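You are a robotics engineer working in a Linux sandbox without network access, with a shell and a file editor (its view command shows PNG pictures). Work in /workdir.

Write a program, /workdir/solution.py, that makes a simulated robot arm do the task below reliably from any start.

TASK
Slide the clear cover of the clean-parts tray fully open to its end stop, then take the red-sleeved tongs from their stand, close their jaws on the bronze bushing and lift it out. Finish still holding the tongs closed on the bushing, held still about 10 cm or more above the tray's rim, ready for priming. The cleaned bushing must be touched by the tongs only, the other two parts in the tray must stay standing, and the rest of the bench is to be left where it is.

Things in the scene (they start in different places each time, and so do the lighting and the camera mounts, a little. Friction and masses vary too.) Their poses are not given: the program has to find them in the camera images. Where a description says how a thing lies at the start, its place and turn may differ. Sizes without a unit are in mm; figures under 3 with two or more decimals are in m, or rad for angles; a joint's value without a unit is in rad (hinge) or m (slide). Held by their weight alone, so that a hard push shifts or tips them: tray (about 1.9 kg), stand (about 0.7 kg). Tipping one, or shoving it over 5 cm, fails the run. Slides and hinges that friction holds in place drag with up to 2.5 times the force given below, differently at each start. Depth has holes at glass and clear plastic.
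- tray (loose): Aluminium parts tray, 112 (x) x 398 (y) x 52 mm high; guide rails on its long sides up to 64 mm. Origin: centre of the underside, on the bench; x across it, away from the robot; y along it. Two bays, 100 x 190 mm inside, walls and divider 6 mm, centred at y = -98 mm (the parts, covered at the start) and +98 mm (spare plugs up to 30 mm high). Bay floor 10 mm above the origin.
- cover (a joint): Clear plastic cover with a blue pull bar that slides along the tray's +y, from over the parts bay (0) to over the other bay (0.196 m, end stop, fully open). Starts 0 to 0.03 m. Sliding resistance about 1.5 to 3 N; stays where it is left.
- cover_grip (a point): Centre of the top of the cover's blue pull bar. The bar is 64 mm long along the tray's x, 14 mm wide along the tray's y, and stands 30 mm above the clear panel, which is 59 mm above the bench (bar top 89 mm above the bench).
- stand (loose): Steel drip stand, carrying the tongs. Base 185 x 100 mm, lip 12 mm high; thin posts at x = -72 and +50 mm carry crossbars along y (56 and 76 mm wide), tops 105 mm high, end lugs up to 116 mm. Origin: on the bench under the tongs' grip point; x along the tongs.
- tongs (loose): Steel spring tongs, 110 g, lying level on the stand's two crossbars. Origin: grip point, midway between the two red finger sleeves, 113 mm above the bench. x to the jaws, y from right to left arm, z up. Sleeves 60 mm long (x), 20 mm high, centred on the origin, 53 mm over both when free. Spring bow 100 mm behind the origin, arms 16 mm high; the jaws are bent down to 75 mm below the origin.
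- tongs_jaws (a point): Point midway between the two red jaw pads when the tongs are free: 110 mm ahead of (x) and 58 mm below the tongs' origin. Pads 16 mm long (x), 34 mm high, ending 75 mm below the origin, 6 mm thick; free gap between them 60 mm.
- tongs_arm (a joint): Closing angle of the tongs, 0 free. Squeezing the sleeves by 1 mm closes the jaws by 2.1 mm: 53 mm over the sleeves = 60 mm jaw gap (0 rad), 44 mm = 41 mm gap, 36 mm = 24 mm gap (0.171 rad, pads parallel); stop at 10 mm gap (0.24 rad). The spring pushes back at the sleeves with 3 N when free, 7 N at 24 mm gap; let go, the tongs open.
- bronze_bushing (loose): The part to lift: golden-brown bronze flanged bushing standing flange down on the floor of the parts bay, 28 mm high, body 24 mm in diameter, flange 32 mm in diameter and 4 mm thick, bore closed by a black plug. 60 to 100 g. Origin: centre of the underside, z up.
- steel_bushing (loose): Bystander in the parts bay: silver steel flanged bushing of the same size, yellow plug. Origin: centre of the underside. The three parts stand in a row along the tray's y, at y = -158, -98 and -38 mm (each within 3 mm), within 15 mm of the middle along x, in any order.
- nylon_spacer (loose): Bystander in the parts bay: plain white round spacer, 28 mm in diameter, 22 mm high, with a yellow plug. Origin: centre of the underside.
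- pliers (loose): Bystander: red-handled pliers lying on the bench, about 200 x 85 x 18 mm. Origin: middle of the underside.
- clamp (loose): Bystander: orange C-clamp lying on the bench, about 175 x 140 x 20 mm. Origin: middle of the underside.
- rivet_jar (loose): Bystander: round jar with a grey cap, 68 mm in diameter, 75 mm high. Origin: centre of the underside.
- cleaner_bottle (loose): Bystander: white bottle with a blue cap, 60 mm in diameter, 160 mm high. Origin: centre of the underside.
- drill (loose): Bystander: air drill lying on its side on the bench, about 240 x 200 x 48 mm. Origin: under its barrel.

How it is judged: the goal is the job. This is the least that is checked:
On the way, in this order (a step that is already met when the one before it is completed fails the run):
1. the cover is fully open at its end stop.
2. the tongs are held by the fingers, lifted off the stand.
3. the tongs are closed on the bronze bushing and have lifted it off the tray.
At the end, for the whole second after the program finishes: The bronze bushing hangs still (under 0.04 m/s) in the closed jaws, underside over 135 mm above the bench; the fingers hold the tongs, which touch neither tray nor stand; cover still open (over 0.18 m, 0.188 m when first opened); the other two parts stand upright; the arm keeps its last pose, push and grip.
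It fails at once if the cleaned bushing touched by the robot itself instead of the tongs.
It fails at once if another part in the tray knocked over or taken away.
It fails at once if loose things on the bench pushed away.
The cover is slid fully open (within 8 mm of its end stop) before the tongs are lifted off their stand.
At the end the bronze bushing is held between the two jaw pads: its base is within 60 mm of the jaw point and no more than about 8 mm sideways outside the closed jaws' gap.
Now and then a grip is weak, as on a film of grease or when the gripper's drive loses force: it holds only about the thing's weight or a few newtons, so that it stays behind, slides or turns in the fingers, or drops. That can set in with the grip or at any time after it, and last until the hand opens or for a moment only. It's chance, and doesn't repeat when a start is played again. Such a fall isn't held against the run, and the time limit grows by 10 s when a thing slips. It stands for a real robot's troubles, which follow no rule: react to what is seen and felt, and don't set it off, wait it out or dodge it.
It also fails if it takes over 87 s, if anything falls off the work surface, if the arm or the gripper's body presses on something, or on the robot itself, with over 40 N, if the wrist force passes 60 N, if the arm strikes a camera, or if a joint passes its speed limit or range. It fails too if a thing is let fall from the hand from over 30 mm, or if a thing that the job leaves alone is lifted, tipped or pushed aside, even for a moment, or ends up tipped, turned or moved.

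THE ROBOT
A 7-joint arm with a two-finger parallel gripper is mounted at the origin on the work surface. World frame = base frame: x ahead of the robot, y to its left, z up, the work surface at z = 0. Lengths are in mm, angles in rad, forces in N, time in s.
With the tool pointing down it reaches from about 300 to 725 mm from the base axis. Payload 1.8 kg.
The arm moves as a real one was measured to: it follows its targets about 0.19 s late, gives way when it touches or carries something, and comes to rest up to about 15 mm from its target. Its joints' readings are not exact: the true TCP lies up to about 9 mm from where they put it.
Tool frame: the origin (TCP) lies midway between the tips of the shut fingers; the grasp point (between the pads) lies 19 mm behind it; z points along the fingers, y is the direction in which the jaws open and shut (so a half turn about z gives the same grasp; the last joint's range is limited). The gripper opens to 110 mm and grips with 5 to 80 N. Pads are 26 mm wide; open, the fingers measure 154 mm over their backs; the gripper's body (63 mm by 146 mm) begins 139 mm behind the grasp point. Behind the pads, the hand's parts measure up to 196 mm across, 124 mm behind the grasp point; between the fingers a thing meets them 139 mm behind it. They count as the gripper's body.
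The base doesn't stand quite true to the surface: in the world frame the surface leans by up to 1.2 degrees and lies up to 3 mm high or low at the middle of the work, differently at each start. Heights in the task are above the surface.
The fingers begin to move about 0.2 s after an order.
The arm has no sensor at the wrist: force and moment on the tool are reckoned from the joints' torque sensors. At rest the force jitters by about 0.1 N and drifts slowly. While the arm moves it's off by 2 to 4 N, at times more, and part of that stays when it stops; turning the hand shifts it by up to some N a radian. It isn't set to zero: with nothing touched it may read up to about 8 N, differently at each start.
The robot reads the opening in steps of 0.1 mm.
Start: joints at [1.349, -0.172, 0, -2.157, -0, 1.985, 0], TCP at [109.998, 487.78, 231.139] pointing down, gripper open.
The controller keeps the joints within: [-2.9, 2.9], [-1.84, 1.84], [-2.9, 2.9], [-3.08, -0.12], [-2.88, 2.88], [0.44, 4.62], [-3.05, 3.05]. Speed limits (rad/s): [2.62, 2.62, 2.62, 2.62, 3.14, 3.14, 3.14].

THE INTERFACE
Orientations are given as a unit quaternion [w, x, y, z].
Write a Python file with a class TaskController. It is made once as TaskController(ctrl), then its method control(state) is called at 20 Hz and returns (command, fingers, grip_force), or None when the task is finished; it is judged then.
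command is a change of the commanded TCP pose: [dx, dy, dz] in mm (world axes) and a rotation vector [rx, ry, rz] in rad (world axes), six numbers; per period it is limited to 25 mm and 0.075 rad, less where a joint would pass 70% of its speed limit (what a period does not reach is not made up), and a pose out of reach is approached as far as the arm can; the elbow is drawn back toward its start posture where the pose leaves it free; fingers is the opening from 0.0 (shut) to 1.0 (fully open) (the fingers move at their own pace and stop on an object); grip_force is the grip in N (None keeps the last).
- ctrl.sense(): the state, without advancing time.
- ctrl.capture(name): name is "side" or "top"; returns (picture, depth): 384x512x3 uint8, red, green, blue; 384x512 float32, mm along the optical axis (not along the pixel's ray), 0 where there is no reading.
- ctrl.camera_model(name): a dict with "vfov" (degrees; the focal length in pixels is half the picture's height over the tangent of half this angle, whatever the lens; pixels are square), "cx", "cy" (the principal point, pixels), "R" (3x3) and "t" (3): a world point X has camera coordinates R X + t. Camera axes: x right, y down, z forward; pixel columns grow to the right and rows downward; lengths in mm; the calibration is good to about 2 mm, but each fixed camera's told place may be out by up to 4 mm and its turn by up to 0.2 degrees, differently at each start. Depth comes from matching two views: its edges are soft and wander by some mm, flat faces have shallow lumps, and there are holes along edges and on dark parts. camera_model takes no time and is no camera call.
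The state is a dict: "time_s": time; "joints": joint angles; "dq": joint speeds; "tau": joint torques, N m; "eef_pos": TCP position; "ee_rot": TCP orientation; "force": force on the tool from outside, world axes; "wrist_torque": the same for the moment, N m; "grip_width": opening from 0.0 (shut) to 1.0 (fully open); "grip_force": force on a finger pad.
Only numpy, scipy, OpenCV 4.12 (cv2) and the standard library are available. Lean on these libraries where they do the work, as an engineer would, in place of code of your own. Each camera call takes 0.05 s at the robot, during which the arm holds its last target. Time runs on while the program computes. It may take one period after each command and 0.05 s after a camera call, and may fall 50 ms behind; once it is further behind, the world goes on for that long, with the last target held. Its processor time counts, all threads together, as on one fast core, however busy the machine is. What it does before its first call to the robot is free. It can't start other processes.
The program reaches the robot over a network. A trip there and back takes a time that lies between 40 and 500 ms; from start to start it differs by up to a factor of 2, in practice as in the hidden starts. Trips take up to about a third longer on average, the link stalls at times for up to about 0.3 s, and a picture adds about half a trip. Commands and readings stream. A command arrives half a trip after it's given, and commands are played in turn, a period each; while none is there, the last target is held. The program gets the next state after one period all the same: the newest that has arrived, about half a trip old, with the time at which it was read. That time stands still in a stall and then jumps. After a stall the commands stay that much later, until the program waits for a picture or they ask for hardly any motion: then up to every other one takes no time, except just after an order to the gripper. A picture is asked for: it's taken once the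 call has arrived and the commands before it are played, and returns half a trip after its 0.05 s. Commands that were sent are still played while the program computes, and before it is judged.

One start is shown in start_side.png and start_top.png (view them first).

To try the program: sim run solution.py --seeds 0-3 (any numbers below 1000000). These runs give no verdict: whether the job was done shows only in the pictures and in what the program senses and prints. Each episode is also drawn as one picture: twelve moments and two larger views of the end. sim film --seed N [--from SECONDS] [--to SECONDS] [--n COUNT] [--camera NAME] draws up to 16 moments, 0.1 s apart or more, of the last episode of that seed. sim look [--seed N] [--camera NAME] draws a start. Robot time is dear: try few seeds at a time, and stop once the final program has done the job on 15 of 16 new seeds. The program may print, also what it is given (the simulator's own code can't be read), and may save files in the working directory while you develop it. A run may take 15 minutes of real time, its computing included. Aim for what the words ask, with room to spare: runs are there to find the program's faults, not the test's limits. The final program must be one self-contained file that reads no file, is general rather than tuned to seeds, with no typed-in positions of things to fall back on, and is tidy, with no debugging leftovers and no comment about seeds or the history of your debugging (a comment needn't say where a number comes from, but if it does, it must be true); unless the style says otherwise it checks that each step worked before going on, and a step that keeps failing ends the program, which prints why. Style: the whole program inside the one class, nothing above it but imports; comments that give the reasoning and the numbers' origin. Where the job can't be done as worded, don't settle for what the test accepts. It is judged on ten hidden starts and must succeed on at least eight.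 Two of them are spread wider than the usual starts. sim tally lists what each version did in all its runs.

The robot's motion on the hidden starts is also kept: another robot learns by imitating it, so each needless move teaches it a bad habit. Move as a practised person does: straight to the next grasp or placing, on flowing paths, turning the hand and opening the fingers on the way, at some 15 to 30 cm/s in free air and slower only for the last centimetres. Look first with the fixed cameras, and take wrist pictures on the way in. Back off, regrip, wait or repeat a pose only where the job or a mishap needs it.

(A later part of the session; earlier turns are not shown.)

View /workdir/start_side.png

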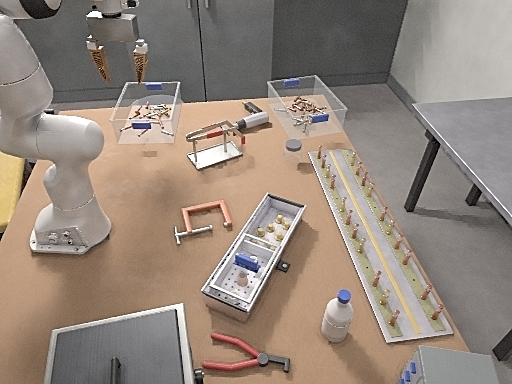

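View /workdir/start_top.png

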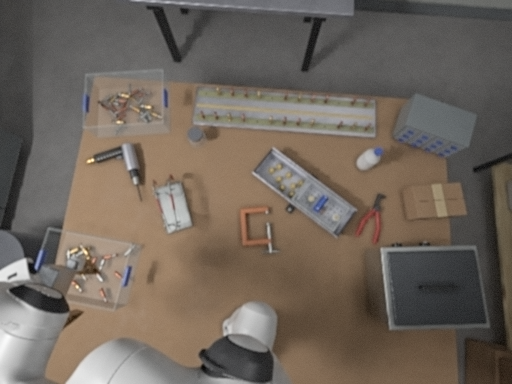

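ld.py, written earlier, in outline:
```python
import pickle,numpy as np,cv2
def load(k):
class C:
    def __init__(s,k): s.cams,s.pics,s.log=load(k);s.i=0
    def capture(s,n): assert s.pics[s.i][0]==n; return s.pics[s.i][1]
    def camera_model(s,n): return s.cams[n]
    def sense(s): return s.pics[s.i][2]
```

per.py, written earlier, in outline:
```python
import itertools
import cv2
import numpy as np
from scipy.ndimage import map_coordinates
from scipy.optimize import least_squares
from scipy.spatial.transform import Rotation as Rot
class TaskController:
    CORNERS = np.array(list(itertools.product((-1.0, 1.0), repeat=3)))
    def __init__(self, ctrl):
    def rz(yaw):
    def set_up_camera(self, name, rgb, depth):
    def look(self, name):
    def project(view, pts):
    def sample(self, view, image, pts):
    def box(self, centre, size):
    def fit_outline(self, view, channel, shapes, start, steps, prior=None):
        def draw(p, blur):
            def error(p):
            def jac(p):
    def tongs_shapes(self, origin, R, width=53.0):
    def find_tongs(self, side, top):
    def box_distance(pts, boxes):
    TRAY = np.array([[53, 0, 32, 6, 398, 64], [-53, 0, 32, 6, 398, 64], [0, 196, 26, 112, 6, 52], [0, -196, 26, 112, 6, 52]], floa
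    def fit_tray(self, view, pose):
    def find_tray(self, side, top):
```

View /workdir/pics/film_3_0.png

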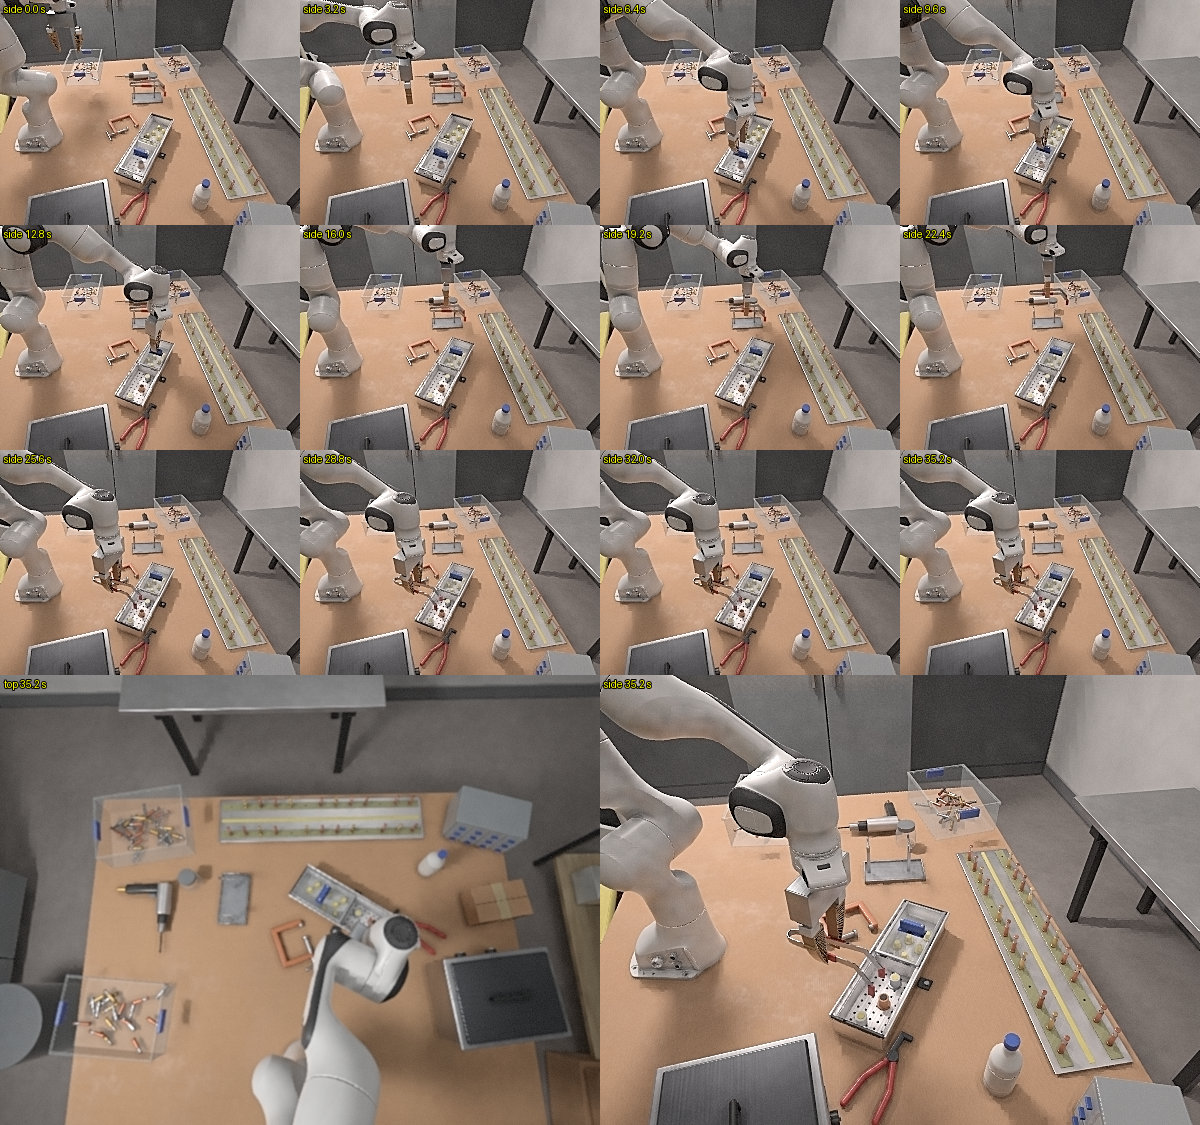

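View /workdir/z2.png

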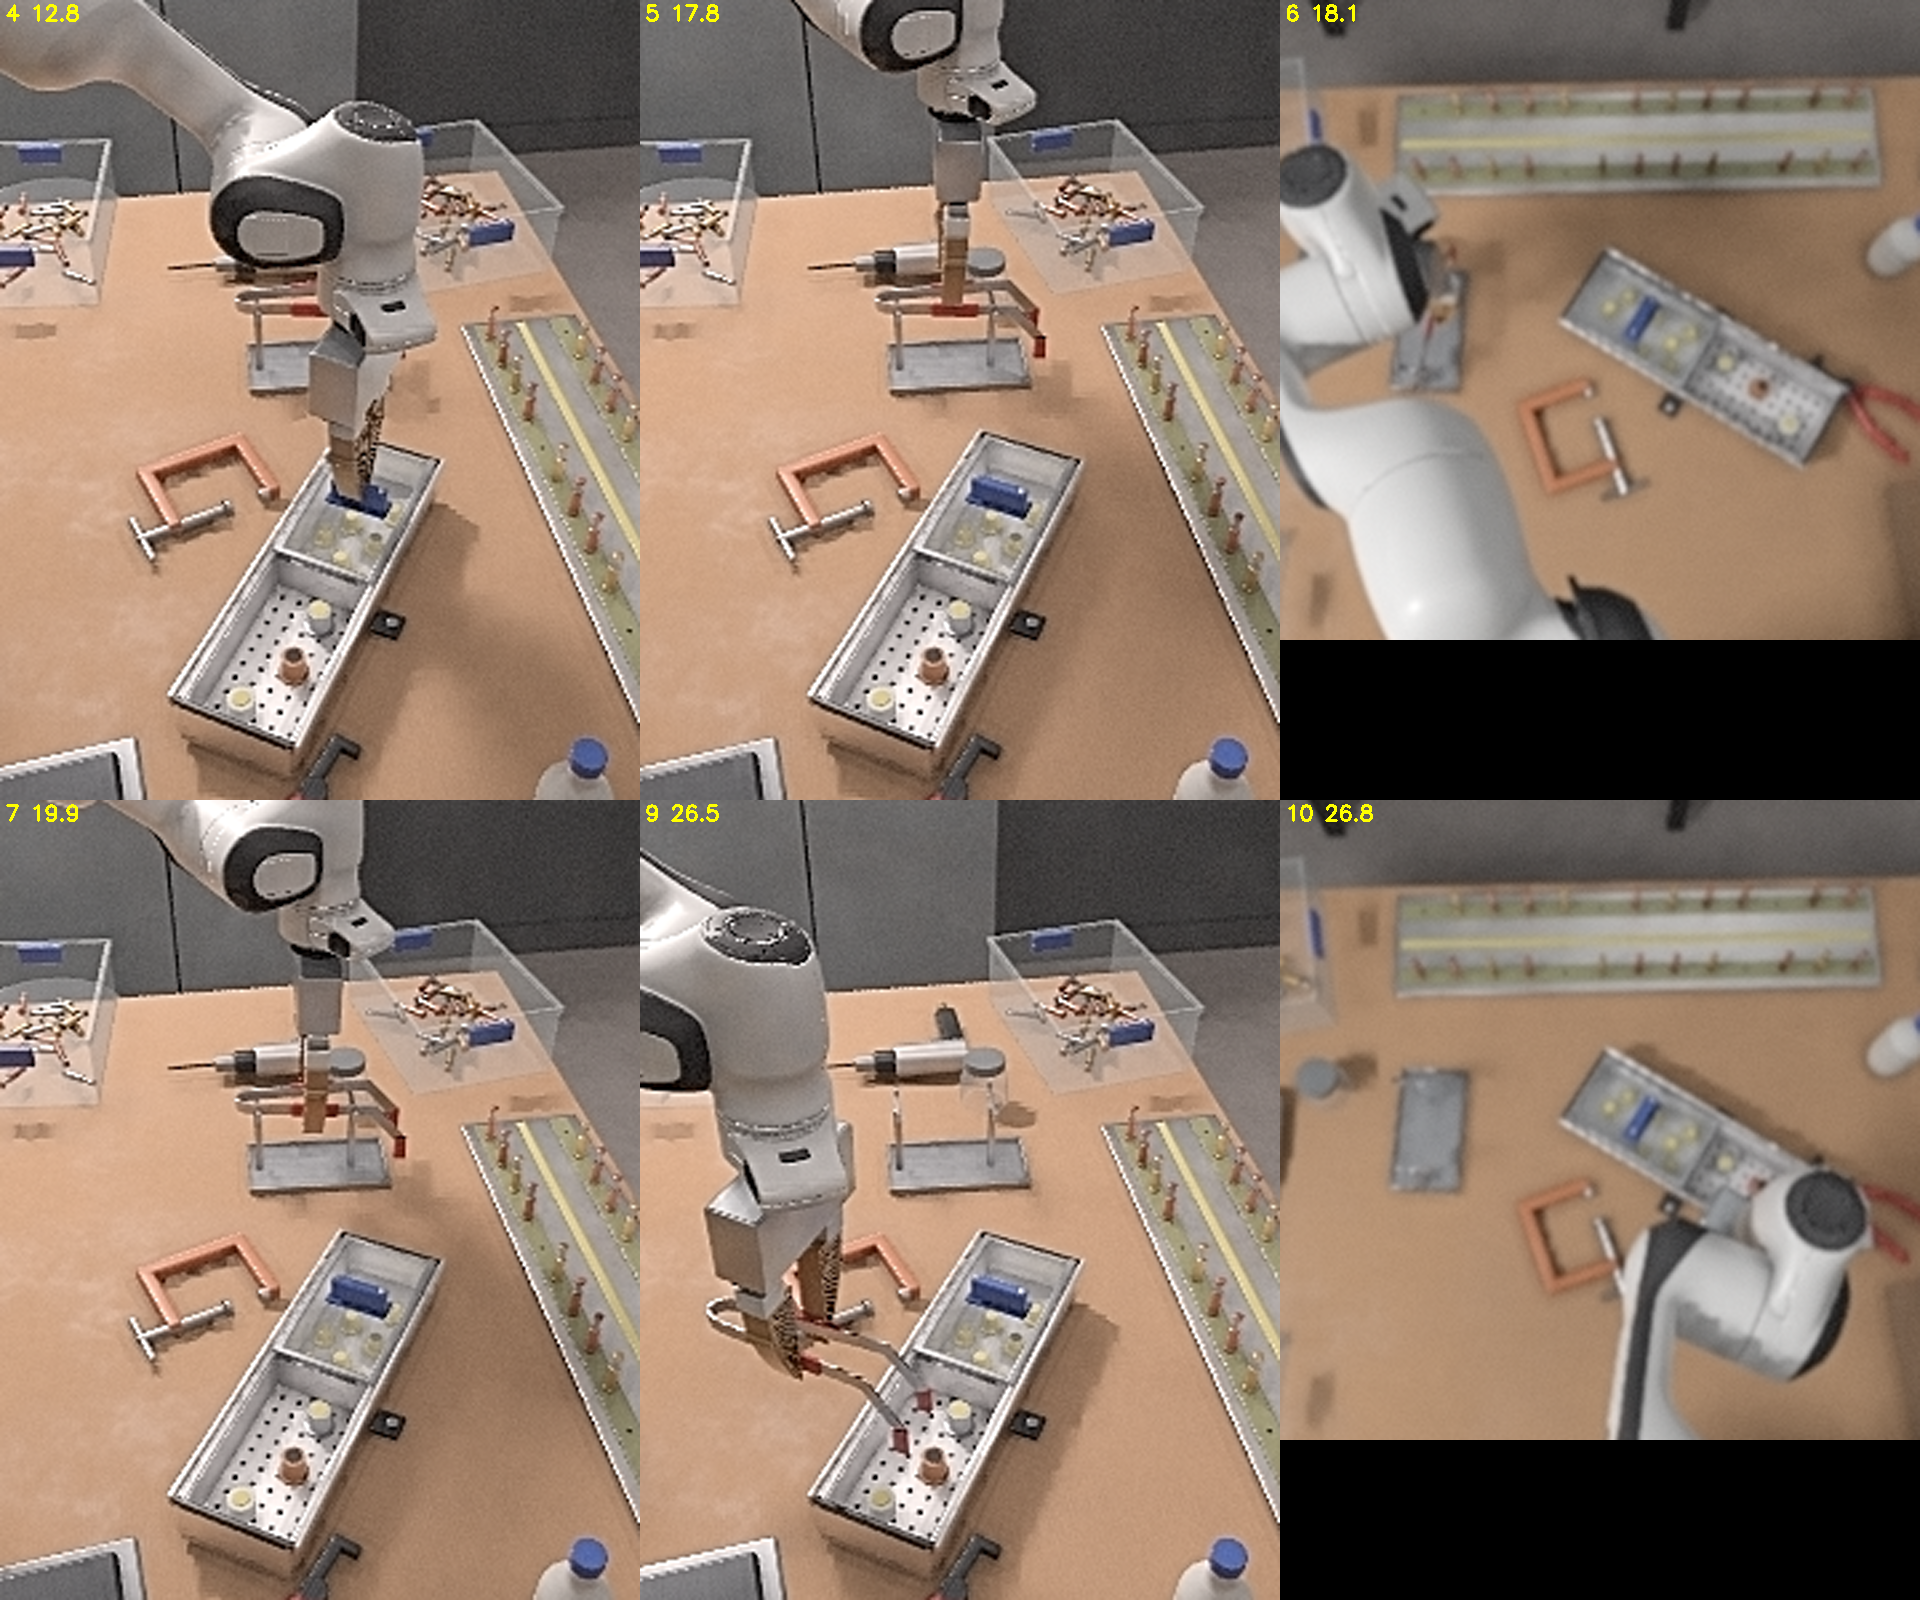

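```bash
cd /workdir; cat > t2.py <<'E'
from ld import *;from per import *
c=C(0);T=TaskController(c);V=[]
for i,p in enumerate(c.pics): c.i=i;V.append(T.look(p[0]))
sc,pose,bar=T.find_tray(V[0],V[1])
for i,v in enumerate(V):
    p=T.fit_tray(v,pose);
    b=p[:2]+T.rz(p[2])[:2,1]*(95 if i>3 else -75);xy,q=T.fit_bar(v,b,p[2]);print(i,c.pics[i][0],p*[1,1,57.3],xy,q,(xy-p[:2])@T.rz(p[2])[:2,:2])
out=[]
for i in (0,2,4,5,7,9):
    v=V[i];st=c.pics[i][2];R=Rot.from_quat(st['ee_rot'],scalar_first=True).as_matrix()
    Pw=v['pts'][v['seen']]@v['tilt'].T+v['origin'];P=(Pw-st['eef_pos'])@R*[1,-1,-1];Cc=v['rgb'][v['seen']][:,::-1]
    s=(abs(P[:,0])<130)&(abs(P[:,1])<110)&(P[:,2]<260)&(P[:,2]>-70);col=[]
    for a,b,c0,ss in ((0,2,(20,110),s),(1,2,(0,110),s),(0,1,(0,0),s&(P[:,2]>160)&(P[:,2]<222))):
        I=np.full((600,320,3),90,np.uint8);k=1.7;f=lambda x,y:(int(160+(x-c0[0])*k),int(300-(y-c0[1])*k))
        for g in range(-200,300,20): cv2.line(I,f(g,-300),f(g,400),(110,110,110) if g else (0,160,0));cv2.line(I,f(-300,g),f(300,g),(110,110,110) if g%100 else (0,160,0))
        for p,cc in zip(P[ss],Cc[ss]): cv2.circle(I,f(p[a],p[b]),1,tuple(map(int,cc*.7+70)),-1)
        col.append(I)
    out.append(np.vstack(col))
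cv2.imwrite('z.png',np.hstack(out))
for e in c.log[150:250:2]: print(round(e[0]['time_s'],2),(e[0]['eef_pos']@T.rz(pose[2])),e[2]@T.rz(pose[2]),e[0]['force']@T.rz(pose[2]),round(e[0]['grip_width']*110,1))
E
python3 t2.py
```

View /workdir/z.png

```text
0 side [ 481.24 -163.54  -32.81] [ 441.19 -228.76] 0.9685614 [  1.67 -76.52]
1 top [ 484.86 -161.6   -32.76] [ 443.06 -218.97] 0.94965 [ -4.11 -70.86]
2 side [ 483.16 -165.72  -33.99] [ 443.8 -232.1] 0.8563377 [  4.47 -77.04]
3 side [ 483.22 -164.51  -33.74] [ 443.62 -232.65] 0.7969346 [  4.92 -78.66]
4 side [ 485.76 -156.43  -33.27] [536.7  -82.68] 0.7664838 [ 2.14 89.6 ]
5 side [ 485.6  -156.48  -33.12] [537.01 -76.87] 0.97504723 [-0.44 94.77]
6 top [ 489.25 -156.32  -33.09] [539.45 -68.89] 0.9695652 [ -5.66 100.65]
7 side [ 485.55 -156.81  -32.89] [537.09 -76.77] 0.97767556 [-0.17 95.2 ]
8 side [ 485.86 -156.29  -33.06] [537.17 -76.39] 0.97268224 [-0.58 94.96]
9 side [ 485.7  -156.76  -32.84] [537.25 -76.13] 0.9722082 [-0.41 95.71]
10 top [ 491.57 -155.63  -32.11] [540.75 -69.57] 0.96904016 [-4.08 99.03]
8.9 [494.28  44.35  74.59] [495.49  52.41  73.88] [ 8.98 -1.93 -2.42] 12.5
9.0 [494.27  44.36  74.57] [495.6   60.68  73.95] [ 9.04 -2.   -2.37] 12.5
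9.09 [494.27  44.41  74.58] [495.77  73.03  74.06] [ 8.93 -2.61 -2.19] 12.5
9.19 [494.26  44.5   74.57] [495.99  88.95  74.21] [ 9.19 -4.38 -1.95] 12.5
9.29 [494.26  45.06  74.6 ] [496.25 107.51  74.38] [ 9.82 -5.73 -2.5 ] 12.5
9.4 [494.32  49.15  74.74] [496.52 127.48  74.57] [ 9.54 -7.68 -5.35] 12.4
9.45 [494.38  52.85  74.84] [496.79 147.44  74.75] [ 9.48 -8.46 -6.19] 12.4
9.6 [494.7   70.67  75.06] [497.05 166.01  74.92] [10.41 -9.53 -6.4 ] 12.4
9.68 [495.02  84.53  75.2 ] [497.26 181.93  75.07] [10.53 -8.76 -6.16] 12.4
9.8 [495.4  105.49  75.39] [497.43 194.27  75.18] [10.27 -7.72 -5.07] 12.4
9.9 [495.79 124.42  75.58] [497.55 202.55  75.26] [ 8.93 -8.46 -3.9 ] 12.4
10.0 [496.17 143.79  75.79] [497.6 206.9  75.3] [ 8.24 -8.74 -5.43] 12.4
10.09 [496.5  160.63  75.96] [497.62 208.23  75.31] [ 7.66 -5.96 -2.91] 12.4
10.2 [496.78 177.61  76.14] [497.64 209.29  75.31] [ 7.75 -7.74 -4.8 ] 12.4
10.3 [496.98 189.    76.25] [497.66 211.29  75.31] [ 8.59 -6.31 -3.01] 12.5
10.39 [497.11 195.43  76.33] [497.69 213.29  75.31] [ 6.76 -5.99 -3.57] 12.5
10.49 [497.17 198.56  76.34] [497.72 215.29  75.31] [ 6.59 -5.39 -3.33] 12.5
10.6 [497.18 199.36  76.36] [497.75 217.29  75.31] [ 6.62 -6.01 -2.8 ] 12.5
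10.69 [497.17 199.88  76.36] [497.77 219.29  75.31] [ 6.84 -6.12 -3.02] 12.5
10.8 [497.19 201.22  76.39] [497.8  221.29  75.31] [ 6.67 -6.47 -2.63] 12.5
10.89 [497.21 202.91  76.39] [497.83 223.28  75.31] [ 6.49 -6.49 -2.03] 12.5
10.98 [497.24 204.86  76.42] [497.86 225.28  75.31] [ 7.21 -6.29 -3.52] 12.5
11.09 [497.28 207.21  76.45] [497.88 227.28  75.31] [ 6.81 -6.94 -3.69] 12.5
11.19 [497.3  209.3   76.45] [497.91 229.28  75.31] [ 6.6  -7.35 -4.13] 12.5
11.28 [497.35 211.17  76.49] [497.94 231.28  75.31] [ 6.3  -7.9  -4.35] 12.5
11.39 [497.36 213.33  76.51] [497.96 233.28  75.31] [ 6.09 -7.42 -3.73] 12.5
11.49 [497.31 215.25  76.52] [497.99 235.28  75.31] [  7.47 -11.13  -3.68] 12.5
11.59 [497.35 215.17  76.52] [498.02 237.28  75.31] [ 6.81 -9.22 -3.37] 12.5
11.7 [497.34 215.2   76.53] [498.05 239.28  75.31] [  6.93 -10.08  -3.5 ] 12.5
11.78 [497.34 215.24  76.53] [498.07 241.28  75.31] [  7.26 -10.73  -3.25] 12.5
11.9 [497.31 215.32  76.52] [498.1  243.28  75.31] [  7.83 -11.74  -3.4 ] 12.5
11.99 [497.32 215.36  76.53] [498.1  243.28  75.31] [  7.85 -12.28  -3.3 ] 12.5
12.09 [497.32 215.39  76.52] [498.1  243.28  75.31] [  7.95 -12.9   -3.09] 12.5
12.2 [497.55 216.97  76.54] [498.1  243.28  75.31] [  7.87 -11.97  -3.7 ] 12.5
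12.3 [497.82 219.59  76.57] [498.1  243.28  75.31] [  6.74 -11.5   -3.2 ] 12.5
12.4 [498.02 221.85  76.59] [498.1  243.28  75.31] [  6.58 -11.77  -2.18] 12.5
12.87 [498.17 223.08  76.6 ] [498.09 242.25  75.31] [  7.48 -10.88  -2.15] 12.5
12.97 [498.18 223.07  76.59] [498.03 238.28  75.31] [  7.51 -10.78  -2.27] 12.5
13.07 [498.19 223.07  76.61] [497.98 234.32  75.31] [  7.6  -10.81  -2.35] 12.5
13.17 [498.21 223.04  76.61] [497.96 233.28  75.31] [  7.31 -10.48  -2.11] 12.5
13.26 [498.22 222.95  76.59] [497.96 233.28  75.31] [ 7.09 -9.53 -2.33] 12.5
13.37 [498.29 222.82  76.6 ] [497.96 233.28  75.31] [ 6.14 -8.03 -2.09] 12.5
13.47 [498.3  222.74  76.59] [497.96 233.28  75.31] [ 5.74 -7.34 -2.3 ] 12.5
13.57 [498.33 222.76  76.62] [497.96 233.28  75.31] [ 5.84 -7.47 -2.24] 12.5
13.67 [498.35 223.28  76.68] [497.96 233.28  75.31] [ 8.18 -3.46 -4.72] 24.0
13.77 [497.99 225.99  77.07] [497.96 233.28  77.07] [ 9.32 -2.68 -5.47] 61.2
13.87 [497.38 228.22  77.26] [497.96 233.28  86.7 ] [ 7.96 -2.67 -3.9 ] 77.8
13.95 [497.08 229.03  77.29] [497.96 233.28 105.58] [ 7.22 -3.01 -4.04] 79.6
14.07 [497.11 229.12  77.33] [497.96 233.28 130.31] [ 7.33 -3.04 -4.18] 79.9
14.15 [497.7  229.4   77.83] [497.96 233.28 155.04] [ 6.81 -2.85 -4.63] 80.0
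```

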